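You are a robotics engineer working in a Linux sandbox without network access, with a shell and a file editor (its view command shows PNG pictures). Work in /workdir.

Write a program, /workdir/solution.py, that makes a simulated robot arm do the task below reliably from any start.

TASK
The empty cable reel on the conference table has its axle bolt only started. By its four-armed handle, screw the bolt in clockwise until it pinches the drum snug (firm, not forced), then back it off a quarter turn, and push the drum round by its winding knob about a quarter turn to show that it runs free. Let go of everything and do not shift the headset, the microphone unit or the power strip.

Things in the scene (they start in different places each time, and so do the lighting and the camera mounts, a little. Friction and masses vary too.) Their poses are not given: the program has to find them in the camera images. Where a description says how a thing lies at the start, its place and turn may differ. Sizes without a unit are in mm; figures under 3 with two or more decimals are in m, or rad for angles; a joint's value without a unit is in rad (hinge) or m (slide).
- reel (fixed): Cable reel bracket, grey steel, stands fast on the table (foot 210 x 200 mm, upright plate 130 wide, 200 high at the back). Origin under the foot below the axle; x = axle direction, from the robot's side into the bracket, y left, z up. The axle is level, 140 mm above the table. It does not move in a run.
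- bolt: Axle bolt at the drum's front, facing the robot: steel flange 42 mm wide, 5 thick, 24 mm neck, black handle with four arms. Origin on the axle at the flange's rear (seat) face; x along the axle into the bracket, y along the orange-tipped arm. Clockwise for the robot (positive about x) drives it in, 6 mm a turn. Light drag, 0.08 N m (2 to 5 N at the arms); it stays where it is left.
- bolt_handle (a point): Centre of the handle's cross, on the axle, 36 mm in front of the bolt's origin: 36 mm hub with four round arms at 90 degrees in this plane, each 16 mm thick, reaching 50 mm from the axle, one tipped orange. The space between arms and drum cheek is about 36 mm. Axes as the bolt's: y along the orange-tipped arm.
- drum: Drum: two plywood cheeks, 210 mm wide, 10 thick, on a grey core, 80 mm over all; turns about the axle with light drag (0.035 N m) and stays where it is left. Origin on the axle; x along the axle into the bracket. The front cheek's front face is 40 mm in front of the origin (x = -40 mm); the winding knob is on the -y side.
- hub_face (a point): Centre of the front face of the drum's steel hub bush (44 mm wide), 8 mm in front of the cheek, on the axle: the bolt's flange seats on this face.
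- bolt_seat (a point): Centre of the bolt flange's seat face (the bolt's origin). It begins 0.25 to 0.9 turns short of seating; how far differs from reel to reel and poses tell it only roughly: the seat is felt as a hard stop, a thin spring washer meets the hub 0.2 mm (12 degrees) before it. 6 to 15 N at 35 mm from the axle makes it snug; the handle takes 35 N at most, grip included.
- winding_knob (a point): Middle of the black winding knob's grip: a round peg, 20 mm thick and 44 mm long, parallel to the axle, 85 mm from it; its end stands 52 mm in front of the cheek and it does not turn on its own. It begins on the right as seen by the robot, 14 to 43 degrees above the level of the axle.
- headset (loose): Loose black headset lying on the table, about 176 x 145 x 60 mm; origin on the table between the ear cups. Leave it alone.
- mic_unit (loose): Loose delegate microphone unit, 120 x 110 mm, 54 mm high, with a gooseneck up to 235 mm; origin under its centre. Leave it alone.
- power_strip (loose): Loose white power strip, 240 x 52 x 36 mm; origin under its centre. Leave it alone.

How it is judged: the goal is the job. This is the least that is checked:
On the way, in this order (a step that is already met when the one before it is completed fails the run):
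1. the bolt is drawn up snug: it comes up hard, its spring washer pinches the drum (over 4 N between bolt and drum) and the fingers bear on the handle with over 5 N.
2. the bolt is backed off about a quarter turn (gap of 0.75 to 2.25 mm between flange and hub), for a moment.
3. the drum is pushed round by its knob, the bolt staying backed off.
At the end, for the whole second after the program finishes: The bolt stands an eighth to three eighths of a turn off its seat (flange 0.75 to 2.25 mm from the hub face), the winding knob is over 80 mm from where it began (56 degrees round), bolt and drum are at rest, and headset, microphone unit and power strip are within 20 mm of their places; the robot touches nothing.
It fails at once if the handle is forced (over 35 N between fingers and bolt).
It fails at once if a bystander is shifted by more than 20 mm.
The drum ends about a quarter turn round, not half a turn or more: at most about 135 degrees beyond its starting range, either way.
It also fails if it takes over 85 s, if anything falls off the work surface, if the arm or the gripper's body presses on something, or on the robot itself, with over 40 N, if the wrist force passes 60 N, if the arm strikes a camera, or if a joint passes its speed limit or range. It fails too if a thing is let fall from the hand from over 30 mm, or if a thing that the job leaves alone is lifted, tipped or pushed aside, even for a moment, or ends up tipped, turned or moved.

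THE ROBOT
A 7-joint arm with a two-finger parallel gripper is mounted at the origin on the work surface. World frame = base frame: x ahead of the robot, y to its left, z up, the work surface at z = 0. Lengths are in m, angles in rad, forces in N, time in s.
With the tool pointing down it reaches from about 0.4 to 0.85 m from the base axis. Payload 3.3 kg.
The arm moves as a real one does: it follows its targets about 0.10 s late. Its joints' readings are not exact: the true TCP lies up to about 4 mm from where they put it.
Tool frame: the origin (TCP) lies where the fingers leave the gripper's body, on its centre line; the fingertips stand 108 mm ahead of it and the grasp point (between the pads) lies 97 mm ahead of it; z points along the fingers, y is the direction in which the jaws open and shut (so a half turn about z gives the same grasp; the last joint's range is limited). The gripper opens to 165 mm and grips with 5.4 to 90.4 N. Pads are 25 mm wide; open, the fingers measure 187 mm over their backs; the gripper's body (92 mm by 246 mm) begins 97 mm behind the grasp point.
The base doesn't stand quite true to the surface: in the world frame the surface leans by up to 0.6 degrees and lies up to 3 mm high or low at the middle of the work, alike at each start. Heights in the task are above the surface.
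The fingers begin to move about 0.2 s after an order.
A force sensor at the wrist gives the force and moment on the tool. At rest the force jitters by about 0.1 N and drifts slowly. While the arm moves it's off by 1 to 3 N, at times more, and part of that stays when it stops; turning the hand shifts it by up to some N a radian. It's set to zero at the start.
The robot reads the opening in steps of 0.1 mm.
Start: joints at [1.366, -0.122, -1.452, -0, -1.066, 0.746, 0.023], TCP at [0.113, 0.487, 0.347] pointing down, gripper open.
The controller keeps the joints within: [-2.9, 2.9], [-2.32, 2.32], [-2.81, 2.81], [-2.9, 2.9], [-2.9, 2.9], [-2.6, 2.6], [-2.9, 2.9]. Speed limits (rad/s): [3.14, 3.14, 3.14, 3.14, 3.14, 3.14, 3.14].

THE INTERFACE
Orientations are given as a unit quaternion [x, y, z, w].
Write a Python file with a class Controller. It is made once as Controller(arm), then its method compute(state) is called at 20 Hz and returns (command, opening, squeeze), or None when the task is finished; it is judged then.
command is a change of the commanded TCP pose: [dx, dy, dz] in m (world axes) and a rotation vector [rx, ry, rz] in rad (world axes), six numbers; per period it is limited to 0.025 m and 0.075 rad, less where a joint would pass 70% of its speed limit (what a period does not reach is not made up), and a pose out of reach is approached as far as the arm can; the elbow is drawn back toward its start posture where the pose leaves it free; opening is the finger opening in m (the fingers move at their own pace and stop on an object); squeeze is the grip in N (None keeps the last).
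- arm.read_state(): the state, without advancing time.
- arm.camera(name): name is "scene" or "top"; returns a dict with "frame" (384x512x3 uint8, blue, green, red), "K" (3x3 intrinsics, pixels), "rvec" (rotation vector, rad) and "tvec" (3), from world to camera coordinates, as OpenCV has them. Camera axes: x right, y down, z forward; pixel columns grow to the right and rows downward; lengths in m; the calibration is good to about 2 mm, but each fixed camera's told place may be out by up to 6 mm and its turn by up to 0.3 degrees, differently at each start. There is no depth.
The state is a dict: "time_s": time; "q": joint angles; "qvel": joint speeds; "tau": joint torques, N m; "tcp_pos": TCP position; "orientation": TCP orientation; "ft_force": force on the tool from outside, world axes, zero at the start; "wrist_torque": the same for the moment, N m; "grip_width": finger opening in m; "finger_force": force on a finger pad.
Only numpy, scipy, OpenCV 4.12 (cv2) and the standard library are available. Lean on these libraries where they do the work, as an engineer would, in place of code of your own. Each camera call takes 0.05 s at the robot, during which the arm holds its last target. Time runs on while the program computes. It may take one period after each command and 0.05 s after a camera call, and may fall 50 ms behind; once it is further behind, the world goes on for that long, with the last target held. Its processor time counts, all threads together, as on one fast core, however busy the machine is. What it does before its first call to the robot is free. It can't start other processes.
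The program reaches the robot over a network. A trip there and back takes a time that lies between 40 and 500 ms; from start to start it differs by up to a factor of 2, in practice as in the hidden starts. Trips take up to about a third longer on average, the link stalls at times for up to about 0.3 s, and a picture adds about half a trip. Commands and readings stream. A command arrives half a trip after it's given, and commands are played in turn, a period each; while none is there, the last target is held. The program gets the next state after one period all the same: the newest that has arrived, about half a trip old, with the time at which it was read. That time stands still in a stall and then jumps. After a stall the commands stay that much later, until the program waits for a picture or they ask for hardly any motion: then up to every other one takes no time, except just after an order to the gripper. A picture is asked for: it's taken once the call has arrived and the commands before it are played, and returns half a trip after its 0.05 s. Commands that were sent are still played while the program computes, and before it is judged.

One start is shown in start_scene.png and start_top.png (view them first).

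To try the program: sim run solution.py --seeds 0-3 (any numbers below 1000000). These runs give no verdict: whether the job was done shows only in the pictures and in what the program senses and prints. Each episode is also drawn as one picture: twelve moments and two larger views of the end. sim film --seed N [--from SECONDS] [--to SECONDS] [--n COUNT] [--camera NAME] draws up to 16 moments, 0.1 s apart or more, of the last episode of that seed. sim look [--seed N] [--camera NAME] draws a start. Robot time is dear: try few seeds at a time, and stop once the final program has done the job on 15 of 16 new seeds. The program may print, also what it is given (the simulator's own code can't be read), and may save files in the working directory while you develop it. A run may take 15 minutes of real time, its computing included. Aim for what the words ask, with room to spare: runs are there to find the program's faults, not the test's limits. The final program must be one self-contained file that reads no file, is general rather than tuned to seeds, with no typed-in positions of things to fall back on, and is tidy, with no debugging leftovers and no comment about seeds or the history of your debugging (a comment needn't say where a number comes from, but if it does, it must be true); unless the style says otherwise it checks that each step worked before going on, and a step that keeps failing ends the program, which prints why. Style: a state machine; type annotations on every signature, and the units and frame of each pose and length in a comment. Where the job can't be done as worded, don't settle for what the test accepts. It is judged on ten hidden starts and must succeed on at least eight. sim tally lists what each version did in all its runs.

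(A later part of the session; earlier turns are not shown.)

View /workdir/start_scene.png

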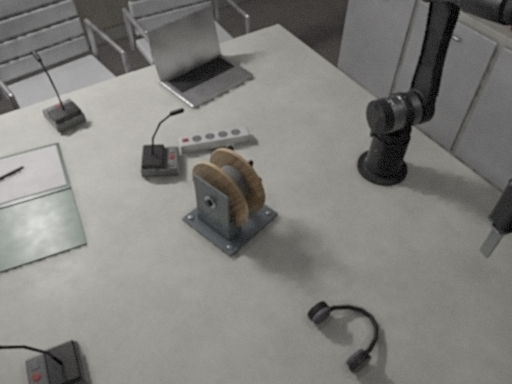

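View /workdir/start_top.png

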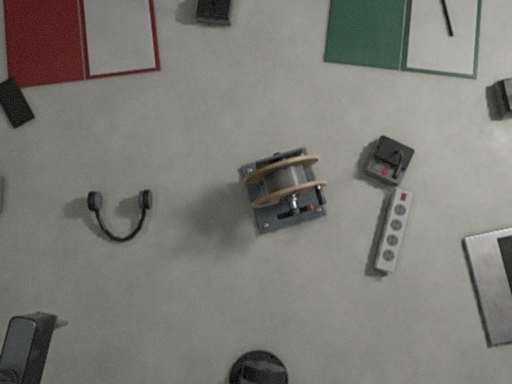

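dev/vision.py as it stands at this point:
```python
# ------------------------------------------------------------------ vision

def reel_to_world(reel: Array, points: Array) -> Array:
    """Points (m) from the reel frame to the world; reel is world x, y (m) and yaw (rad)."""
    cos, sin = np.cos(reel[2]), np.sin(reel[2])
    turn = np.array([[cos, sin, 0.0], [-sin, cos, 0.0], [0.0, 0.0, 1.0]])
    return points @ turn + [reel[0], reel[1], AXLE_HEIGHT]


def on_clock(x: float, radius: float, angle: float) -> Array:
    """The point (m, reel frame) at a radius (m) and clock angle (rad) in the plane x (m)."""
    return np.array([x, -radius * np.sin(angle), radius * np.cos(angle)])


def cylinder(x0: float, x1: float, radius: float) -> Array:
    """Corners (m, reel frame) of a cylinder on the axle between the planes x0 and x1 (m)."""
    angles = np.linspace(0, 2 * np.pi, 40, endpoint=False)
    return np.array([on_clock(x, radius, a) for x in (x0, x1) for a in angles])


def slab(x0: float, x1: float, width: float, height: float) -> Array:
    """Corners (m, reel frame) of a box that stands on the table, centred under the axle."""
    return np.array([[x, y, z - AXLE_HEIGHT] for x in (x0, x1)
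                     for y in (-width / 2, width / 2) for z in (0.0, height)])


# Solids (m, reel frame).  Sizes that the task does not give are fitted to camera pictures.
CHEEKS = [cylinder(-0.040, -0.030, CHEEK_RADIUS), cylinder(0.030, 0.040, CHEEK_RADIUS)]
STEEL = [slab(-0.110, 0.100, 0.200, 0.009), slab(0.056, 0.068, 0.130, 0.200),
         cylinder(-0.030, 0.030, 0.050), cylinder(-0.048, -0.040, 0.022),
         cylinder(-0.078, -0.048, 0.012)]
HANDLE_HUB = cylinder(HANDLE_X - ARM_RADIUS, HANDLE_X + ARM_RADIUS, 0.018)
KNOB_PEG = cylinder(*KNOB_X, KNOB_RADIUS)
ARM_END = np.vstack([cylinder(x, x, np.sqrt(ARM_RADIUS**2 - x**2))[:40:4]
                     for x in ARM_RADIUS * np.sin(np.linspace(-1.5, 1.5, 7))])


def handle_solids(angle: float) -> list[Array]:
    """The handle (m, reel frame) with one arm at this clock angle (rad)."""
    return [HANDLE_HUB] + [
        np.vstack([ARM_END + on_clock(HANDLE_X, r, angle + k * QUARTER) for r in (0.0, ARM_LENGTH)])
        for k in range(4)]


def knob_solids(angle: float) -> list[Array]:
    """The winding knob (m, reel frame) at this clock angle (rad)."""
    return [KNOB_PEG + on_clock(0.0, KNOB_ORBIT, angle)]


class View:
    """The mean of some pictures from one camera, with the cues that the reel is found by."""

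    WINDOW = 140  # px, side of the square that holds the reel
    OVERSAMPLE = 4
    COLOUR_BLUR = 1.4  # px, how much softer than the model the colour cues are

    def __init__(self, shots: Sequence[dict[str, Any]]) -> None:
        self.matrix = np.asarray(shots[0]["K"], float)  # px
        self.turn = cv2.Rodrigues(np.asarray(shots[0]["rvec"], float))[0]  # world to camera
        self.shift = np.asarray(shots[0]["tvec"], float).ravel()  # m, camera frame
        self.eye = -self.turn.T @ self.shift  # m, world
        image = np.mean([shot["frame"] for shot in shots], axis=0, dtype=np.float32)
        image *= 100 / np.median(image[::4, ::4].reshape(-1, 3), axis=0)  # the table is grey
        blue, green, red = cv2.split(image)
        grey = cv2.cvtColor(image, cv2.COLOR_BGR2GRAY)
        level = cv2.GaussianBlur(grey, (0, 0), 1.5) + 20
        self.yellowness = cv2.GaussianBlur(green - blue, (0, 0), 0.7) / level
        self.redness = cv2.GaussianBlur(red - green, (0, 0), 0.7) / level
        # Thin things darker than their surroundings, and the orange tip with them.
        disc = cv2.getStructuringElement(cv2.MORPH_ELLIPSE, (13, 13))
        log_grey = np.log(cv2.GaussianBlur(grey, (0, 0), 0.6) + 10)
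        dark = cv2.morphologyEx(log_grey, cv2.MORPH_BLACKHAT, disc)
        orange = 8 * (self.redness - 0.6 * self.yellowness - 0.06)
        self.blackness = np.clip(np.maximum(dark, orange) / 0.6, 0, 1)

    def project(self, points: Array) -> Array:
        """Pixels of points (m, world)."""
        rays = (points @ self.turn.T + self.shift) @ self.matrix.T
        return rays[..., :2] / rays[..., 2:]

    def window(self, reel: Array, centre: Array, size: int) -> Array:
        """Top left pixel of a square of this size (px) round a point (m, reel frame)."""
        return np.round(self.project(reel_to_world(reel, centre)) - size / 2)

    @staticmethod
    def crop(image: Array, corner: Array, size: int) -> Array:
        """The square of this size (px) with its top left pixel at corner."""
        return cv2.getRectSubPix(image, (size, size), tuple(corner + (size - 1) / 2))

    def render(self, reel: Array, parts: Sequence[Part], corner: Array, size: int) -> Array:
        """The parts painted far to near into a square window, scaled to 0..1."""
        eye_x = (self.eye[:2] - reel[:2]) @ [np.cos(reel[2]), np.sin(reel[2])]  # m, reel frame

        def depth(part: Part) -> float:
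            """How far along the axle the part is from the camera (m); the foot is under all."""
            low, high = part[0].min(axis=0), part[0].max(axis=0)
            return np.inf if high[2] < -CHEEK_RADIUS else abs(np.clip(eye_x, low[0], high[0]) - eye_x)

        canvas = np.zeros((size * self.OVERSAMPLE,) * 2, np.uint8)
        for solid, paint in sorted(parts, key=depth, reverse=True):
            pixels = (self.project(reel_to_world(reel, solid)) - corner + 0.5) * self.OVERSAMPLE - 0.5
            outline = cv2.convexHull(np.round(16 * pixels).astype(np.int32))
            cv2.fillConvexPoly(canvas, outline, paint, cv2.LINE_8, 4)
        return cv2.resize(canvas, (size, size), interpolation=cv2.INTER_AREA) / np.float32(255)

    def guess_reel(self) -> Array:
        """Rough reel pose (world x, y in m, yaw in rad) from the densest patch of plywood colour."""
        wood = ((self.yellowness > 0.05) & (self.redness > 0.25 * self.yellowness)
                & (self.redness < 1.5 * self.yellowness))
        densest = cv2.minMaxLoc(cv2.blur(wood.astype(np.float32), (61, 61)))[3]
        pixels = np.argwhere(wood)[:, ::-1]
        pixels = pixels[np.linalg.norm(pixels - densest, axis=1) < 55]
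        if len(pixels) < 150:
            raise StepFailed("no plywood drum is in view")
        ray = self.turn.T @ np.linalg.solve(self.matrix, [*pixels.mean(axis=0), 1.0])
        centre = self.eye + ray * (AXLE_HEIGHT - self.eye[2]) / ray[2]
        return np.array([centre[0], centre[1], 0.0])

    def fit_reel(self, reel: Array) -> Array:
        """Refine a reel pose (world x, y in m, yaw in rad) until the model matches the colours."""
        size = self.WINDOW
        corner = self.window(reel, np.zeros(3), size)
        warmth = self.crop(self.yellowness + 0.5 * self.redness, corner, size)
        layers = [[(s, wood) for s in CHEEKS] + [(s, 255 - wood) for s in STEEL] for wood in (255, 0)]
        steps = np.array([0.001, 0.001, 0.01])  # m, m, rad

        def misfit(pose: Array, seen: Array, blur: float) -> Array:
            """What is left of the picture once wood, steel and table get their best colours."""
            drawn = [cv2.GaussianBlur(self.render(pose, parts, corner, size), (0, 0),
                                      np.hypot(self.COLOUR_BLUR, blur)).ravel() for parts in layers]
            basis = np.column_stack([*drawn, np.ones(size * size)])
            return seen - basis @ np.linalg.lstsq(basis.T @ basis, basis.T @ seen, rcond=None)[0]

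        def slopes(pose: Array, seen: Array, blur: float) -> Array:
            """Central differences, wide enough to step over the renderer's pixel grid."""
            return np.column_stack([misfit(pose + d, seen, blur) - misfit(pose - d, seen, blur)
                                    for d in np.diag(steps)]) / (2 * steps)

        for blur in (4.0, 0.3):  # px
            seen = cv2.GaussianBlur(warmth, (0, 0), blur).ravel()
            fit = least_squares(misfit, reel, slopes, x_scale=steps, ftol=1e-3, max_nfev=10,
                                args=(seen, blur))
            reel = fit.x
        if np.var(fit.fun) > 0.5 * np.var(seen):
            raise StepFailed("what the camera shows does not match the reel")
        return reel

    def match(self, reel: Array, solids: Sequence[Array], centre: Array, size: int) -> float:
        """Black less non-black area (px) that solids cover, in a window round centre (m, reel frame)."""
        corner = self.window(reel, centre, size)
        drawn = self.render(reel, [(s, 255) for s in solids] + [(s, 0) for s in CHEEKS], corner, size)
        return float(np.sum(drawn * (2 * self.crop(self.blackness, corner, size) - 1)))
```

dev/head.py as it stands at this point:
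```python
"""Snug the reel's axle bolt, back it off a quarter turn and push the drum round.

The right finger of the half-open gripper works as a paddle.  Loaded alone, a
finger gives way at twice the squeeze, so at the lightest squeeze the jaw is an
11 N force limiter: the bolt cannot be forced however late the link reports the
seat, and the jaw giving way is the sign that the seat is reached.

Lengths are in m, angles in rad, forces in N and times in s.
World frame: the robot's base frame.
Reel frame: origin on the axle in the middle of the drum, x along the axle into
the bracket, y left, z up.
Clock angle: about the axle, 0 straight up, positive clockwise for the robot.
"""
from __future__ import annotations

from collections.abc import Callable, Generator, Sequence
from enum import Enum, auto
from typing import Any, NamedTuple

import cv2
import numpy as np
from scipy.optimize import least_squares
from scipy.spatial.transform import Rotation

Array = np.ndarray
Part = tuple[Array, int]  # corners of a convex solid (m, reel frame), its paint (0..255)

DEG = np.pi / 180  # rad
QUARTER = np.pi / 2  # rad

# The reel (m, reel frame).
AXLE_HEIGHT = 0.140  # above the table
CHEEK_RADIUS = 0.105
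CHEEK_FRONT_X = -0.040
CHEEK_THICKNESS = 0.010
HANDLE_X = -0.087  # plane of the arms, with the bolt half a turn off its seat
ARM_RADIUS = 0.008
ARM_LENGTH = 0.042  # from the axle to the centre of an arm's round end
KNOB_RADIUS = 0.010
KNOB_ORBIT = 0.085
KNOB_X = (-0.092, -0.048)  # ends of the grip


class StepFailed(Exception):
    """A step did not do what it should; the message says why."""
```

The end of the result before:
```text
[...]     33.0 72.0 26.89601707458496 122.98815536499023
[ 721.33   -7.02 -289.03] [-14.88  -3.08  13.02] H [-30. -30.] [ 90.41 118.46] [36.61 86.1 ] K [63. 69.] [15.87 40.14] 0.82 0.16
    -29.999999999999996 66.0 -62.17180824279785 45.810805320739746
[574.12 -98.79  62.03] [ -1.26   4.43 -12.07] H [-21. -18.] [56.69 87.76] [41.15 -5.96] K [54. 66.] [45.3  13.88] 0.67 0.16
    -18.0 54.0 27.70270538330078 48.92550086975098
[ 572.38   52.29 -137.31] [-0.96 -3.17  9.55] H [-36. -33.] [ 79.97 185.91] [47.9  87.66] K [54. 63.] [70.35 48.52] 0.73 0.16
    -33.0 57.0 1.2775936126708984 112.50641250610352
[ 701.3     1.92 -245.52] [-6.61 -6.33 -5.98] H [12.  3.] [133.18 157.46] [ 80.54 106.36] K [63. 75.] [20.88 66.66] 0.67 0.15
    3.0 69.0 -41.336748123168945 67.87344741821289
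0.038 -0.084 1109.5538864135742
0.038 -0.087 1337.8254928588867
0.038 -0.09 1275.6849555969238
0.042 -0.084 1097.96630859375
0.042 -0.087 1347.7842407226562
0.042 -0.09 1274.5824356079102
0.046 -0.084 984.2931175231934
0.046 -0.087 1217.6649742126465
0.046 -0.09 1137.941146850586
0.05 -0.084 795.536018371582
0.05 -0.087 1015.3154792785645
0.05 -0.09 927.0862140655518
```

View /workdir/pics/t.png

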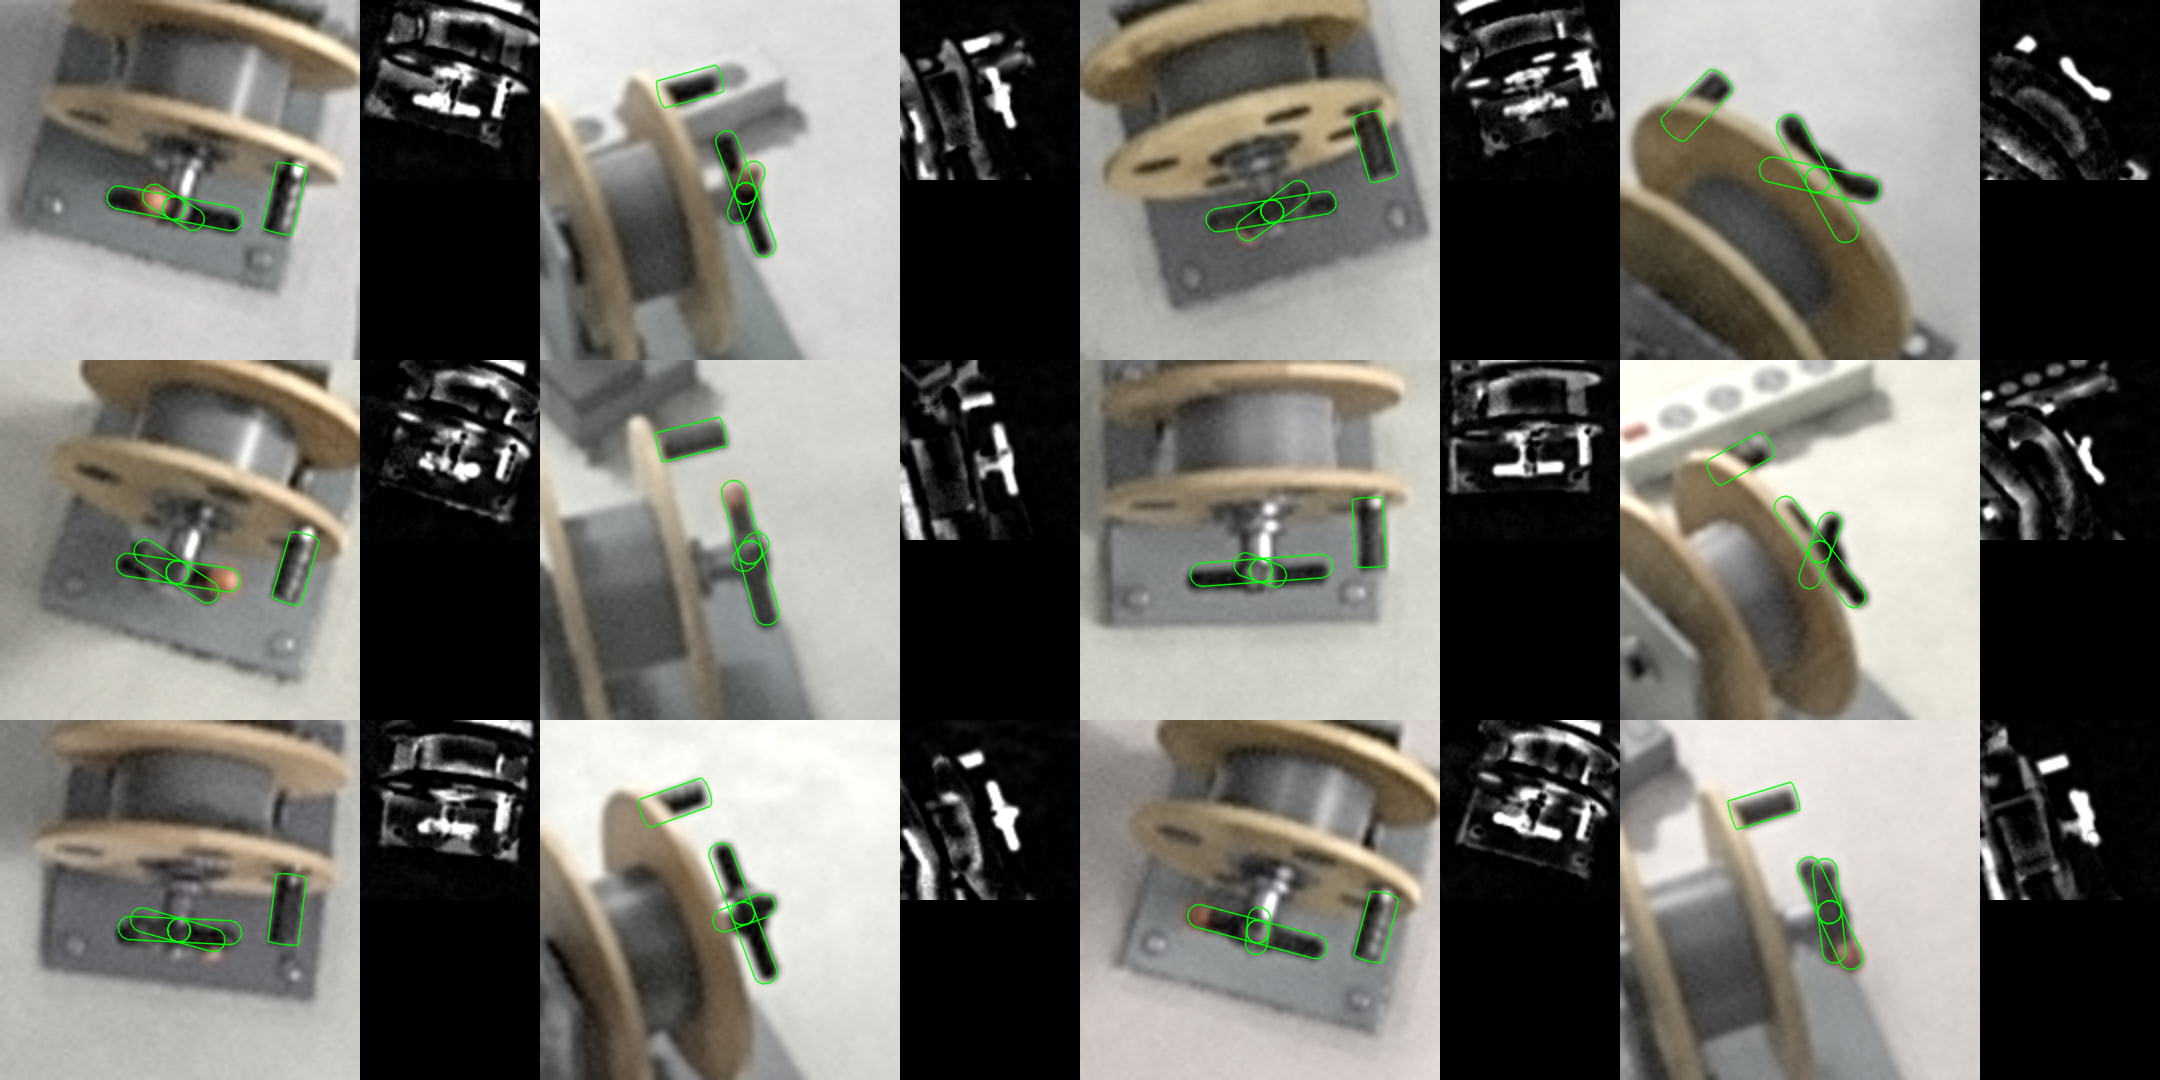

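```bash
cd /workdir; python3 - <<'E'
s=open('dev/vision.py').read()
i=s.index('    def match(')
s=s[:i]+'''    def silhouette(self, reel: Array, solids: Sequence[Array], corner: Array, size: int) -> Array:
        """How much of each pixel of a window the solids cover where the cheeks do not hide them."""
        return self.render(reel, [(s, 255) for s in solids] + [(s, 0) for s in CHEEKS], corner, size)

    def score_handle(self, reel: Array, angle: float) -> float:
        """Correlation of the picture with the handle at a clock angle (rad), give or take a pixel."""
        size = 56  # px
        corner = self.window(reel, on_clock(HANDLE_X, 0.0, 0.0), size)
        drawn = cv2.GaussianBlur(self.silhouette(reel, handle_solids(angle), corner, size), (0, 0), 0.7)
        if drawn.sum() < 20:  # px, as good as hidden
            return 0.0
        seen = self.crop(self.blackness, corner - 1, size + 2)
        return float(cv2.matchTemplate(seen, drawn, cv2.TM_CCOEFF_NORMED).max())

    def score_knob(self, reel: Array, angle: float) -> float:
        """Black less light area (px) that the knob would cover at a clock angle (rad)."""
        size = 32  # px
        corner = self.window(reel, on_clock(np.mean(KNOB_X), KNOB_ORBIT, angle), size)
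        drawn = self.silhouette(reel, knob_solids(angle), corner, size)
        return float(np.sum(drawn * (2 * self.crop(self.blackness, corner, size) - 1)))


class Eyes:
    """Both cameras.  Each keeps its own reel pose, since each is out by its own error."""

    def __init__(self, arm: Any) -> None:
        self.arm = arm
        self.views: list[View] = []
        self.reels: list[Array] = []  # per camera: world x, y (m) and yaw (rad)

    def take_pictures(self) -> None:
        """Get new views; the arm must be out of the way."""
        self.views = [View([self.arm.camera(name) for _ in range(2)]) for name in ("top", "scene")]

    def find_reel(self) -> Array:
        """The reel's pose: world x, y (m) and yaw (rad)."""
        top, scene = self.views
        from_top = top.fit_reel(top.guess_reel())
        self.reels = [from_top, scene.fit_reel(from_top)]
        if np.any(np.abs(self.reels[1] - from_top) > [0.035, 0.035, 6 * DEG]):
            raise StepFailed("the cameras disagree on where the reel is")
        return np.mean(self.reels, axis=0)

    def best_angle(self, score: Callable[[View, Array, float], float], angles: Array,
                   least: float, name: str) -> float:
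        """The clock angle (rad) that scores best over both views."""
        totals = [sum(score(view, reel, a) for view, reel in zip(self.views, self.reels)) for a in angles]
        if max(totals) < least:
            raise StepFailed(f"the {name} cannot be made out")
        return float(angles[np.argmax(totals)])

    def find_handle(self, near: float) -> float:
        """Clock angle (rad) of the handle's arm that is nearest to a given clock angle (rad)."""
        return self.best_angle(View.score_handle, near + np.arange(-44, 46, 2) * DEG, 0.5, "handle")

    def find_knob(self, low: float, high: float) -> float:
        """Clock angle (rad) of the knob, looked for between two clock angles (rad)."""
        return self.best_angle(View.score_knob, np.arange(low, high, 2 * DEG), -30.0, "knob")


'''
open('dev/vision.py','w').write(s)
h=open('dev/head.py').read()
h=h.replace("from scipy.optimize","from scipy.ndimage import uniform_filter1d\nfrom scipy.optimize")
h=h.replace("(0..255)\n","(0..255)\nMotion = Generator[Array, None, Any]  # yields one TCP step per period (m and rad, world)\n")
h=h.replace("QUARTER = np.pi / 2  # rad\n","QUARTER = np.pi / 2  # rad\nPERIOD = 0.05  # s\n")
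h=h.replace('''

class StepFailed''','''KNOB_START = (47 * DEG, 76 * DEG)  # clock angles between which the knob begins

# The hand.
FINGER_LENGTH = 0.108  # m, from the TCP to the tips
FINGER_WIDTH = 0.025  # m
FINGER_THICKNESS = 0.011  # m
HANDLE_OPENING = 0.100  # m, keeps the idle finger off the handle and above things on the table
KNOB_OPENING = 0.140  # m, keeps the gripper's body from overhanging the knob's side
LIGHT_SQUEEZE = 5.4  # N, one finger gives way at 11 N
FIRM_SQUEEZE = 9.0  # N, one finger gives way at 18 N, enough to undo a snug bolt
GIVE = 0.002  # m of opening lost or gained that count as giving way
BUMP_FORCE = 9.0  # N, stops a move that should be free

# The strokes.
LEVER = 0.030  # m from the axle, where the fingertip bears on an arm
TIGHTEN_END = 55 * DEG  # clock angle at which a clockwise stroke leaves its arm
LOOSEN_END = -80 * DEG  # the same for an anticlockwise stroke
RUN_UP = 20 * DEG  # the finger goes in this far behind the arm
CLEAR_HEIGHT = 0.065  # m from the axle, where the fingertip clears the handle
HOVER_HEIGHT = 0.150  # m from the axle, where it clears everything on the table
ANGLE_TOLERANCE = 20 * DEG  # on both quarter turns
TRAVEL_SPEED = 0.35  # m/s
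FREE_SPEED = 0.10  # m/s
ENTRY_SPEED = 0.05  # m/s
PUSH_SPEED = 0.022  # m/s
TOUCH_SPEED = 0.008  # m/s
TURN_SPEED = 0.7  # rad/s
ATTEMPTS = 3  # per step


class StepFailed''')
open('dev/head.py','w').write(h)
E
cat > dev/motion.py <<'E'
# ------------------------------------------------------------------ motion

class Paddle(NamedTuple):
    """Pose of the middle of the right fingertip, in the reel frame turned about the axle by roll."""

    x: float  # m along the axle
    side: float  # m to the right of the axle, along the jaw
    height: float  # m above the axle
    roll: float = 0.0  # rad, clock angle of the finger
    pitch: float = 0.0  # rad by which the hand leans back from the drum


HOVER = Paddle(HANDLE_X, 0.0, HOVER_HEIGHT)


def paddle_on_arm(angle: float, sense: int) -> Paddle:
    """The pose that bears on the arm at a clock angle (rad); sense is +1 to push clockwise, else -1.

    The hand rolls at half the arm's rate, so that the push stays nearly along the jaw.
    """
    if sense > 0:
        roll = max(angle / 2 - 12 * DEG, -30 * DEG)
    else:
        roll = min(angle / 2, 0.0)
    lead = sense * (angle - roll)  # rad by which the arm leans away from the finger
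    if lead >= 0:  # the fingertip's edge is on the arm's shaft
        face = LEVER * np.sin(lead) - ARM_RADIUS * np.cos(lead)
        height = LEVER * np.cos(lead) + ARM_RADIUS * np.sin(lead)
    else:  # the finger's face is on the arm's round end
        face = ARM_LENGTH * np.sin(lead) - ARM_RADIUS
        height = LEVER - ARM_LENGTH * (1 - np.cos(lead))
    return Paddle(HANDLE_X, sense * (face - FINGER_THICKNESS / 2), height, roll)


def arm_at_paddle(paddle: Paddle, sense: int) -> float:
    """Clock angle (rad) of the arm that the finger bears on; the inverse of paddle_on_arm."""
    face = sense * paddle.side + FINGER_THICKNESS / 2  # m
    if face >= -ARM_RADIUS:
        lead = np.arctan2(face, paddle.height) + np.arcsin(ARM_RADIUS / np.hypot(face, paddle.height))
    else:
        lead = np.arcsin(max((face + ARM_RADIUS) / ARM_LENGTH, -1.0))
    return float(paddle.roll + sense * lead)


def paddle_on_knob(angle: float) -> Paddle:
    """The pose that presses the pad lightly on the right of the knob at a clock angle (rad)."""
    preload, overlap = 0.002, 0.018  # m: into the knob, and of the tip past the knob's centre
    roll = float(np.clip(angle, -30 * DEG, 0.0))
    side = KNOB_ORBIT * np.sin(angle - roll) + KNOB_RADIUS + FINGER_THICKNESS / 2 - preload
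    height = max(KNOB_ORBIT * np.cos(angle - roll) - overlap, 0.0)  # any lower, the body meets the drum
    return Paddle(CHEEK_FRONT_X - 0.024, side, height, roll, 10 * DEG)


def sweep(start: float, end: float) -> Array:
    """Clock angles (rad) from start to end, a few degrees apart."""
    return np.linspace(start, end, 2 + int(abs(end - start) / (3 * DEG)))


def timed(points: Array, durations: Array, blend: int) -> Array:
    """One row per period along a polyline whose legs take durations (s), eased over blend periods."""
    times = np.r_[0.0, np.cumsum(durations + 1e-6)]
    ticks = np.arange(-(blend // 2), np.ceil(times[-1] / PERIOD) + blend // 2 + 1) * PERIOD
    rows = np.column_stack([np.interp(ticks, times, column) for column in points.T])
    return uniform_filter1d(rows, blend, axis=0, mode="nearest")


class Hand:
    """Turns paths into commands, and readings into what the right finger feels."""

    def __init__(self, state: dict[str, Any]) -> None:
        self.state = state
        self.position = np.array(state["tcp_pos"], float)  # m, world: commanded TCP
        self.rotation = Rotation.from_quat(state["orientation"])  # commanded, tool to world
        self.opening = HANDLE_OPENING  # m
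        self.squeeze = LIGHT_SQUEEZE  # N
        self.origin = np.zeros(3)  # m, world: origin of the reel frame
        self.yaw = 0.0  # rad, world: heading of the axle
        self.paddle: Paddle | None = None  # commanded pose, None while parked

    def axes(self, roll: float = 0.0) -> Rotation:
        """From the reel frame, turned about the axle by roll (rad), to the world."""
        return Rotation.from_euler("ZX", [self.yaw, roll])

    @staticmethod
    def tip(opening: float) -> Array:
        """The right fingertip (m, tool frame) at an opening (m)."""
        return np.array([0.0, -(opening + FINGER_THICKNESS) / 2, FINGER_LENGTH])

    def tcp_pose(self, paddle: Paddle) -> tuple[Array, Rotation]:
        """TCP position (m) and rotation, both in the world, that put the finger at a pose."""
        axes = self.axes(paddle.roll)
        rotation = axes * Rotation.from_euler("y", np.pi - paddle.pitch)
        tip = self.origin + axes.apply([paddle.x, -paddle.side, paddle.height])
        return tip - rotation.apply(self.tip(self.opening)), rotation

    def measured(self) -> Paddle:
        """Where the readings put the finger, at the commanded roll."""
        tool = Rotation.from_quat(self.state["orientation"])
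        tip = self.state["tcp_pos"] + tool.apply(self.tip(self.state["grip_width"]))  # m, world
        x, y, z = self.axes(self.paddle.roll).inv().apply(tip - self.origin)
        return self.paddle._replace(x=x, side=-y, height=z)

    def load(self) -> float:
        """Force (N) on the one working finger; the reading is the mean over both pads."""
        return 2 * self.state["finger_force"]

    def gave_way(self) -> bool:
        """Whether the finger is being pushed out of its place."""
        return abs(self.state["grip_width"] - self.opening) > GIVE

    def step(self, position: Array, rotation: Rotation) -> Array:
        """The command that takes the TCP's target to a world pose (m)."""
        command = np.r_[position - self.position, (rotation * self.rotation.inv()).as_rotvec()]
        self.position, self.rotation = position, rotation
        return command

    def hold(self, duration: float) -> Motion:
        """Keep the target for a time (s)."""
        for _ in range(round(duration / PERIOD)):
            yield np.zeros(6)

    def settle(self) -> Motion:
        """Wait until new readings show the arm and the fingers at rest near their target."""
        calm = 0
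        for _ in range(round(3.0 / PERIOD)):
            before = self.state
            yield np.zeros(6)
            if self.state["time_s"] > before["time_s"]:
                near = np.linalg.norm(self.state["tcp_pos"] - self.position) < 0.004 + self.load() / 1500
                still = (np.abs(self.state["qvel"]).max() < 0.012
                         and abs(self.state["grip_width"] - before["grip_width"]) < 0.0005)
                calm = calm + 1 if near and still else 0
                if calm >= 3:
                    return
            if calm == 0 and np.abs(self.state["qvel"]).max() < 0.012 and False:
                pass

    def resync(self) -> Motion:
        """Come to rest in free space and take the measured pose as the commanded one."""
        yield from self.settle()
        position = np.array(self.state["tcp_pos"], float)  # m, world
        if np.linalg.norm(position - self.position) > 0.03:
            raise StepFailed("the arm did not get to its target")
        self.position, self.rotation = position, Rotation.from_quat(self.state["orientation"])

    def swing(self, position: Array, rotation: Rotation) -> Motion:
        """Travel to a TCP pose (m, world) on an arc round the robot's base."""
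        ends = np.array([[np.hypot(p[0], p[1]), np.arctan2(p[1], p[0]), p[2], share]
                         for p, share in ((self.position, 0.0), (position, 1.0))])
        start, turn = self.rotation, (rotation * self.rotation.inv()).as_rotvec()
        duration = max(np.linalg.norm(position - self.position) / TRAVEL_SPEED,
                       np.linalg.norm(turn) / TURN_SPEED)
        for radius, bearing, z, share in timed(ends, np.array([duration]), 11):
            yield self.step(np.array([radius * np.cos(bearing), radius * np.sin(bearing), z]),
                            Rotation.from_rotvec(share * turn) * start)
        yield from self.resync()

    def follow(self, path: Sequence[Paddle], speed: float, until: Callable[[], bool]) -> Motion:
        """Move the finger through poses at a speed (m/s); returns whether until() cut it short."""
        points = np.array([self.paddle, *path])
        tips = np.array([self.axes(roll).apply([x, -side, height]) for x, side, height, roll, _ in points])
        durations = np.maximum(np.linalg.norm(np.diff(tips, axis=0), axis=1) / speed,
                               np.linalg.norm(np.diff(points[:, 3:], axis=0), axis=1) / TURN_SPEED)
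        for row in timed(points, durations, 5)[1:]:
            if until():
                return True
            self.paddle = Paddle(*row)
            yield self.step(*self.tcp_pose(self.paddle))
        return False

    def move(self, path: Sequence[Paddle], speed: float = FREE_SPEED) -> Motion:
        """Move through poses at a speed (m/s), on a way that should be free."""
        zero = np.array(self.state["ft_force"])  # N, world

        def bumped() -> bool:
            """Whether the wrist feels more than its own drift."""
            return bool(np.linalg.norm(self.state["ft_force"] - zero) > BUMP_FORCE)

        if (yield from self.follow(path, speed, bumped)):
            raise StepFailed("the hand bumped into something")

    def release(self, path: Sequence[Paddle], speed: float = ENTRY_SPEED) -> Motion:
        """Move out of a contact through poses at a speed (m/s)."""
        yield from self.follow(path, speed, lambda: False)

    def touch(self, goal: Paddle) -> Motion:
        """Creep towards a pose until the finger meets something; returns its measured pose there."""
        yield from self.settle()
        start, zero = self.paddle, np.array(self.state["ft_force"])  # N, world
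        way = self.tcp_pose(goal)[0] - self.position  # m, world

        def pressing() -> bool:
            """Whether the wrist feels a clear force against the motion."""
            return bool((zero - self.state["ft_force"]) @ way > 3.0 * np.linalg.norm(way))

        while (yield from self.follow([goal], TOUCH_SPEED, pressing)):
            yield from self.hold(0.15)
            if pressing():
                contact = self.measured()
                yield from self.release([start])
                return contact
        yield from self.release([start])
        raise StepFailed("the finger did not meet the drum where the cameras put it")

    def shift_origin(self, offset: Array) -> None:
        """Move the reel frame by an offset (m, reel frame), the upright finger staying where it is."""
        self.origin = self.origin + self.axes().apply(offset)
        x, side, height = self.paddle[:3]
        self.paddle = Paddle(x - offset[0], side + offset[1], height - offset[2])

    def approach(self, opening: float) -> Motion:
        """Come from the parking place to above the handle, with this opening (m)."""
        if self.paddle is None:
            self.opening, self.squeeze = opening, LIGHT_SQUEEZE
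            yield from self.swing(*self.tcp_pose(HOVER))
            self.paddle = HOVER

    def park(self) -> Motion:
        """Draw the finger out and swing aside, out of both cameras' view of the reel."""
        if self.paddle is None:
            return
        lifted = self.paddle._replace(height=max(self.paddle.height, 0.115))
        yield from self.release([lifted, HOVER._replace(side=lifted.side)], FREE_SPEED)
        self.paddle = None
        aside = Rotation.from_euler("z", 0.7)  # about the base
        position = aside.apply(self.position)  # m, world
        position[:2] *= 0.48 / np.linalg.norm(position[:2])
        yield from self.swing(position, aside * self.rotation)


# ----------------------------------------------------------- state machine

class Step(Enum):
    """States of the job, in their order."""

    LOCATE = auto()
    TOUCH_OFF = auto()
    TIGHTEN = auto()
    BACK_OFF = auto()
    PUSH_DRUM = auto()
    DONE = auto()


class Controller:
    """Each state is a generator of commands that checks its result and returns the next state."""

    def __init__(self, arm: Any) -> None:
        self.eyes = Eyes(arm)
        self.hand: Hand | None = None
        self.job = self.run()
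        # Clock angles (rad); the handle's follow one arm through whole turns.
        self.handle = self.handle_start = self.seat = 0.0
        self.knob = self.knob_start = 0.0

    def compute(self, state: dict[str, Any]) -> tuple[Array, float, float] | None:
        """The next TCP step (m and rad, world), opening (m) and squeeze (N); None at the end."""
        if self.hand is None:
            self.hand = Hand(state)
        self.hand.state = state
        command = next(self.job, None)
        return None if command is None else (command, self.hand.opening, self.hand.squeeze)

    def report(self, text: str) -> None:
        """Print a line of progress."""
        print(f"{self.hand.state['time_s']:5.1f} s  {text}")

    def run(self) -> Motion:
        """Go through the states; after a failure, stand back, look again and retry."""
        actions = {Step.LOCATE: self.locate, Step.TOUCH_OFF: self.touch_off, Step.TIGHTEN: self.tighten,
                   Step.BACK_OFF: self.back_off, Step.PUSH_DRUM: self.push_drum}
        failures = dict.fromkeys(Step, 0)
        step, failed = Step.LOCATE, False
        while step is not Step.DONE:
            try:
                if failed:
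                    yield from self.hand.park()
                    if failures[step] >= ATTEMPTS:
                        break
                    if step is not Step.LOCATE:
                        yield from self.look()
                step, failed = (yield from actions[step]()), False
            except StepFailed as error:
                failures[step] += 1
                failed = True
                self.report(f"{step.name} failed: {error}")
        self.report("done" if step is Step.DONE else f"giving up: {step.name} keeps failing")

    def look(self) -> Motion:
        """Stand back and measure the handle and the knob again."""
        yield from self.hand.park()
        self.eyes.take_pictures()
        self.handle = self.eyes.find_handle(self.handle)
        self.knob = self.eyes.find_knob(self.knob_start - 140 * DEG, self.knob_start + 40 * DEG)

    def locate(self) -> Motion:
        """Find the reel, the handle and the knob in the pictures."""
        yield from self.hand.hold(PERIOD)
        self.eyes.take_pictures()
        reel = self.eyes.find_reel()  # world x, y (m) and yaw (rad)
        self.hand.origin, self.hand.yaw = reel_to_world(reel, np.zeros(3)), reel[2]
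        self.handle = self.handle_start = self.eyes.find_handle(0.0)
        self.knob = self.knob_start = self.eyes.find_knob(KNOB_START[0] - 3 * DEG, KNOB_START[1] + 3 * DEG)
        self.report(f"reel at {reel[0]:.3f}, {reel[1]:.3f} m, yaw {reel[2] / DEG:.0f} deg; "
                    f"handle at {self.handle / DEG:.0f} deg, knob at {self.knob / DEG:.0f} deg")
        return Step.TOUCH_OFF

    def touch_off(self) -> Motion:
        """Correct the reel frame by touching the front cheek's top, face and left edge."""
        hand = self.hand
        rim_x = CHEEK_FRONT_X + CHEEK_THICKNESS / 2  # m, reel frame
        margin = 0.014  # m, before and beyond each expected contact
        yield from hand.approach(HANDLE_OPENING)
        seen = hand.origin  # m, world

        top = Paddle(rim_x, 0.0, CHEEK_RADIUS)
        yield from hand.move([top._replace(height=top.height + 0.010)])
        contact = yield from hand.touch(top._replace(height=top.height - margin))
        hand.shift_origin(np.array([0.0, 0.0, contact.height - top.height]))

        face = Paddle(CHEEK_FRONT_X - FINGER_WIDTH / 2, 0.0, CHEEK_RADIUS - 0.015)
        before = face._replace(x=face.x - margin)
        above = CHEEK_RADIUS + 0.012  # m
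        yield from hand.release([hand.paddle._replace(height=above), before._replace(height=above)], FREE_SPEED)
        yield from hand.move([before], ENTRY_SPEED)
        contact = yield from hand.touch(face._replace(x=face.x + margin))
        hand.shift_origin(np.array([contact.x - face.x, 0.0, 0.0]))

        edge = Paddle(rim_x, -CHEEK_RADIUS - FINGER_THICKNESS / 2, 0.006)
        before = edge._replace(side=edge.side - margin)
        clear = face._replace(x=face.x - 0.010)
        yield from hand.release([clear, clear._replace(side=before.side)], FREE_SPEED)
        yield from hand.move([before])
        contact = yield from hand.touch(edge._replace(side=edge.side + margin))
        hand.shift_origin(np.array([0.0, edge.side - contact.side, 0.0]))
        yield from hand.release([Paddle(HANDLE_X, before.side, 0.050)], FREE_SPEED)

        self.report(f"touches moved the reel frame by {np.round(1000 * (hand.origin - seen), 1)} mm")
        return Step.TIGHTEN

    def stroke(self, start: float, end: float) -> Motion:
        """Push the arm at clock angle start towards end (rad) and draw the finger out again.

        Returns the clock angle (rad) that the arm got to, the force (N) on the
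        finger there, and whether the finger gave way.
        """
        hand = self.hand
        sense = 1 if end > start else -1
        path = [paddle_on_arm(angle, sense) for angle in sweep(start - sense * RUN_UP, end)]
        yield from hand.move([path[0]._replace(height=CLEAR_HEIGHT)])
        yield from hand.move(path[:1], ENTRY_SPEED)
        yield from hand.follow(path, PUSH_SPEED, hand.gave_way)
        yield from hand.settle()
        blocked = hand.gave_way()
        if blocked:
            yield from hand.hold(0.4)
        reached, load = arm_at_paddle(hand.measured(), sense), hand.load()
        self.handle += reached - start
        behind = paddle_on_arm(reached - sense * 12 * DEG, sense)
        yield from hand.release([behind])
        yield from hand.release([behind._replace(height=CLEAR_HEIGHT)], FREE_SPEED)
        return reached, load, blocked

    def tighten(self) -> Motion:
        """Push arm after arm over the top until the bolt holds against the jaw's force limit."""
        yield from self.hand.approach(HANDLE_OPENING)
        self.hand.squeeze = LIGHT_SQUEEZE
        while self.handle - self.handle_start < 2.5 * np.pi:
            first = TIGHTEN_END - 100 * DEG
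            start = first + (self.handle - first) % QUARTER
            reached, load, blocked = yield from self.stroke(start, TIGHTEN_END)
            turned = self.handle - self.handle_start  # rad
            self.report(f"stroke {start / DEG:.0f} {reached / DEG:.0f} {load:.1f}")
            if blocked:
                if turned < QUARTER - ANGLE_TOLERANCE or load < 1.5 * LIGHT_SQUEEZE:
                    raise StepFailed("the finger was stopped, but not by the bolt's seat")
                self.seat = self.handle
                self.report(f"snug after {turned / (2 * np.pi):.2f} turns, {load:.1f} N on the handle")
                return Step.BACK_OFF
            if load < 0.3:
                raise StepFailed("the finger did not feel the handle")
        raise StepFailed("the bolt does not come up to its seat")

    def back_off(self) -> Motion:
        """Turn the handle to a quarter turn short of the seat, and check that in the pictures."""
        yield from self.hand.approach(HANDLE_OPENING)
        self.hand.squeeze = FIRM_SQUEEZE
        goal = self.seat - QUARTER  # rad
        for _ in range(3):
            left = self.handle - goal  # rad
            if left < 6 * DEG:
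                break
            last = LOOSEN_END + 6 * DEG
            start = last + (self.handle - last) % QUARTER
            reached, load, blocked = yield from self.stroke(start, max(start - left, LOOSEN_END))
            self.report(f"stroke {start / DEG:.0f} {reached / DEG:.0f} {load:.1f}")
            if blocked:
                raise StepFailed("the bolt does not come loose")
            if load < 0.3 and start - reached > RUN_UP:
                raise StepFailed("the finger did not feel the handle")
        yield from self.look()
        backed = self.seat - self.handle  # rad
        self.report(f"backed off by {backed / DEG:.0f} deg; knob {self.knob / DEG:.0f}")
        if backed < QUARTER - ANGLE_TOLERANCE:
            raise StepFailed("the bolt is not backed off far enough")
        return Step.TIGHTEN if backed > QUARTER + ANGLE_TOLERANCE else Step.PUSH_DRUM

    def push_drum(self) -> Motion:
        """Push the knob a quarter turn over the top, and check drum and bolt in the pictures."""
        hand = self.hand
        goal = self.knob_start - QUARTER  # rad
        if self.knob - goal > ANGLE_TOLERANCE:
            yield from hand.approach(KNOB_OPENING)
            path = [paddle_on_knob(angle) for angle in sweep(min(self.knob + 8 * DEG, QUARTER), goal)]
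            beside = path[0]._replace(side=path[0].side + 0.012)
            yield from hand.move([beside._replace(height=HOVER_HEIGHT), beside._replace(height=beside.height + 0.045)])
            yield from hand.move([beside], ENTRY_SPEED)
            yield from hand.follow(path[:1], PUSH_SPEED, lambda: False)
            yield from hand.follow(path, 1.5 * PUSH_SPEED, lambda: False)
            yield from hand.release([hand.paddle._replace(side=hand.paddle.side + 0.010)])
            yield from self.look()
        turned, backed = self.knob_start - self.knob, self.seat - self.handle  # rad
        self.report(f"drum turned by {turned / DEG:.0f} deg, bolt {backed / DEG:.0f} deg off its seat")
        if abs(turned - QUARTER) > ANGLE_TOLERANCE:
            raise StepFailed("the drum is not a quarter turn round")
        if abs(backed - QUARTER) > 1.5 * ANGLE_TOLERANCE:
            raise StepFailed("the bolt did not stay where it was left")
        return Step.DONE
E
cat > dev/wrap.py <<'E'

import pickle, time as _t
_C=Controller
class _Arm:
    def __init__(s,a): s.a=a; s.pics=[]
    def camera(s,n):
        c=s.a.camera(n); s.pics.append((n,c)); return c
class Controller(_C):
    def __init__(s,arm):
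        s._a=_Arm(arm); super().__init__(s._a); s._log=[]; s._rep=[]
    def report(s,t):
        s._rep.append((s.hand.state['time_s'],t)); super().report(t)
    def compute(s,st):
        r=super().compute(st); h=s.hand
        s._log.append(dict(st,p=h.position.copy(),paddle=None if h.paddle is None else tuple(h.paddle),meas=None if h.paddle is None else tuple(h.measured()),origin=h.origin,yaw=h.yaw,op=h.opening))
        if r is None:
            pickle.dump((s._log,s._a.pics,s._rep,s.eyes.reels),open('/workdir/data/run_%.3f_%.3f.pkl'%tuple(np.mean(s.eyes.reels,0)[:2]),'wb'))
        return r
E
cat > dev/build.sh <<'E'
cd /workdir; cat dev/head.py dev/vision.py dev/motion.py > solution.py; cat solution.py dev/wrap.py > dev/logged.py
E
sh dev/build.sh; sim run dev/logged.py --seeds 0; ls data
```

```text
seed 0: ran (65.32 s, 0.33 s of it while the program computed)
  peaks (forces smoothed over 0.04 s; joint_speed as a share of its limit): {'wrist_N': 15.28, 'joint_speed': 0.23}
  printed:
      0.0 s  reel at 0.714, -0.009 m, yaw -16 deg; handle at -30 deg, knob at 64 deg
     19.0 s  touches moved the reel frame by [-1.8 -1.4  1.1] mm
     25.2 s  stroke -30 56 2.0
     32.4 s  stroke -34 13 10.8
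     32.4 s  snug after 0.37 turns, 10.8 N on the handle
     38.8 s  stroke 13 -78 0.0
     38.8 s  BACK_OFF failed: the finger did not feel the handle
     47.9 s  backed off by 91 deg; knob 66
     63.4 s  drum turned by 100 deg, bolt 91 deg off its seat
     63.4 s  done
seed 0 drawn, picture: /workdir/pics/film_9_0.png
1 run
cap_1799224521616.pkl
cap_1799224521654.pkl
cap_1799224522152.pkl
cap_1799224522189.pkl
cap_1799224524732.pkl
cap_1799224524856.pkl
e1.pkl
e2.pkl
run_0.714_-0.009.pkl
```

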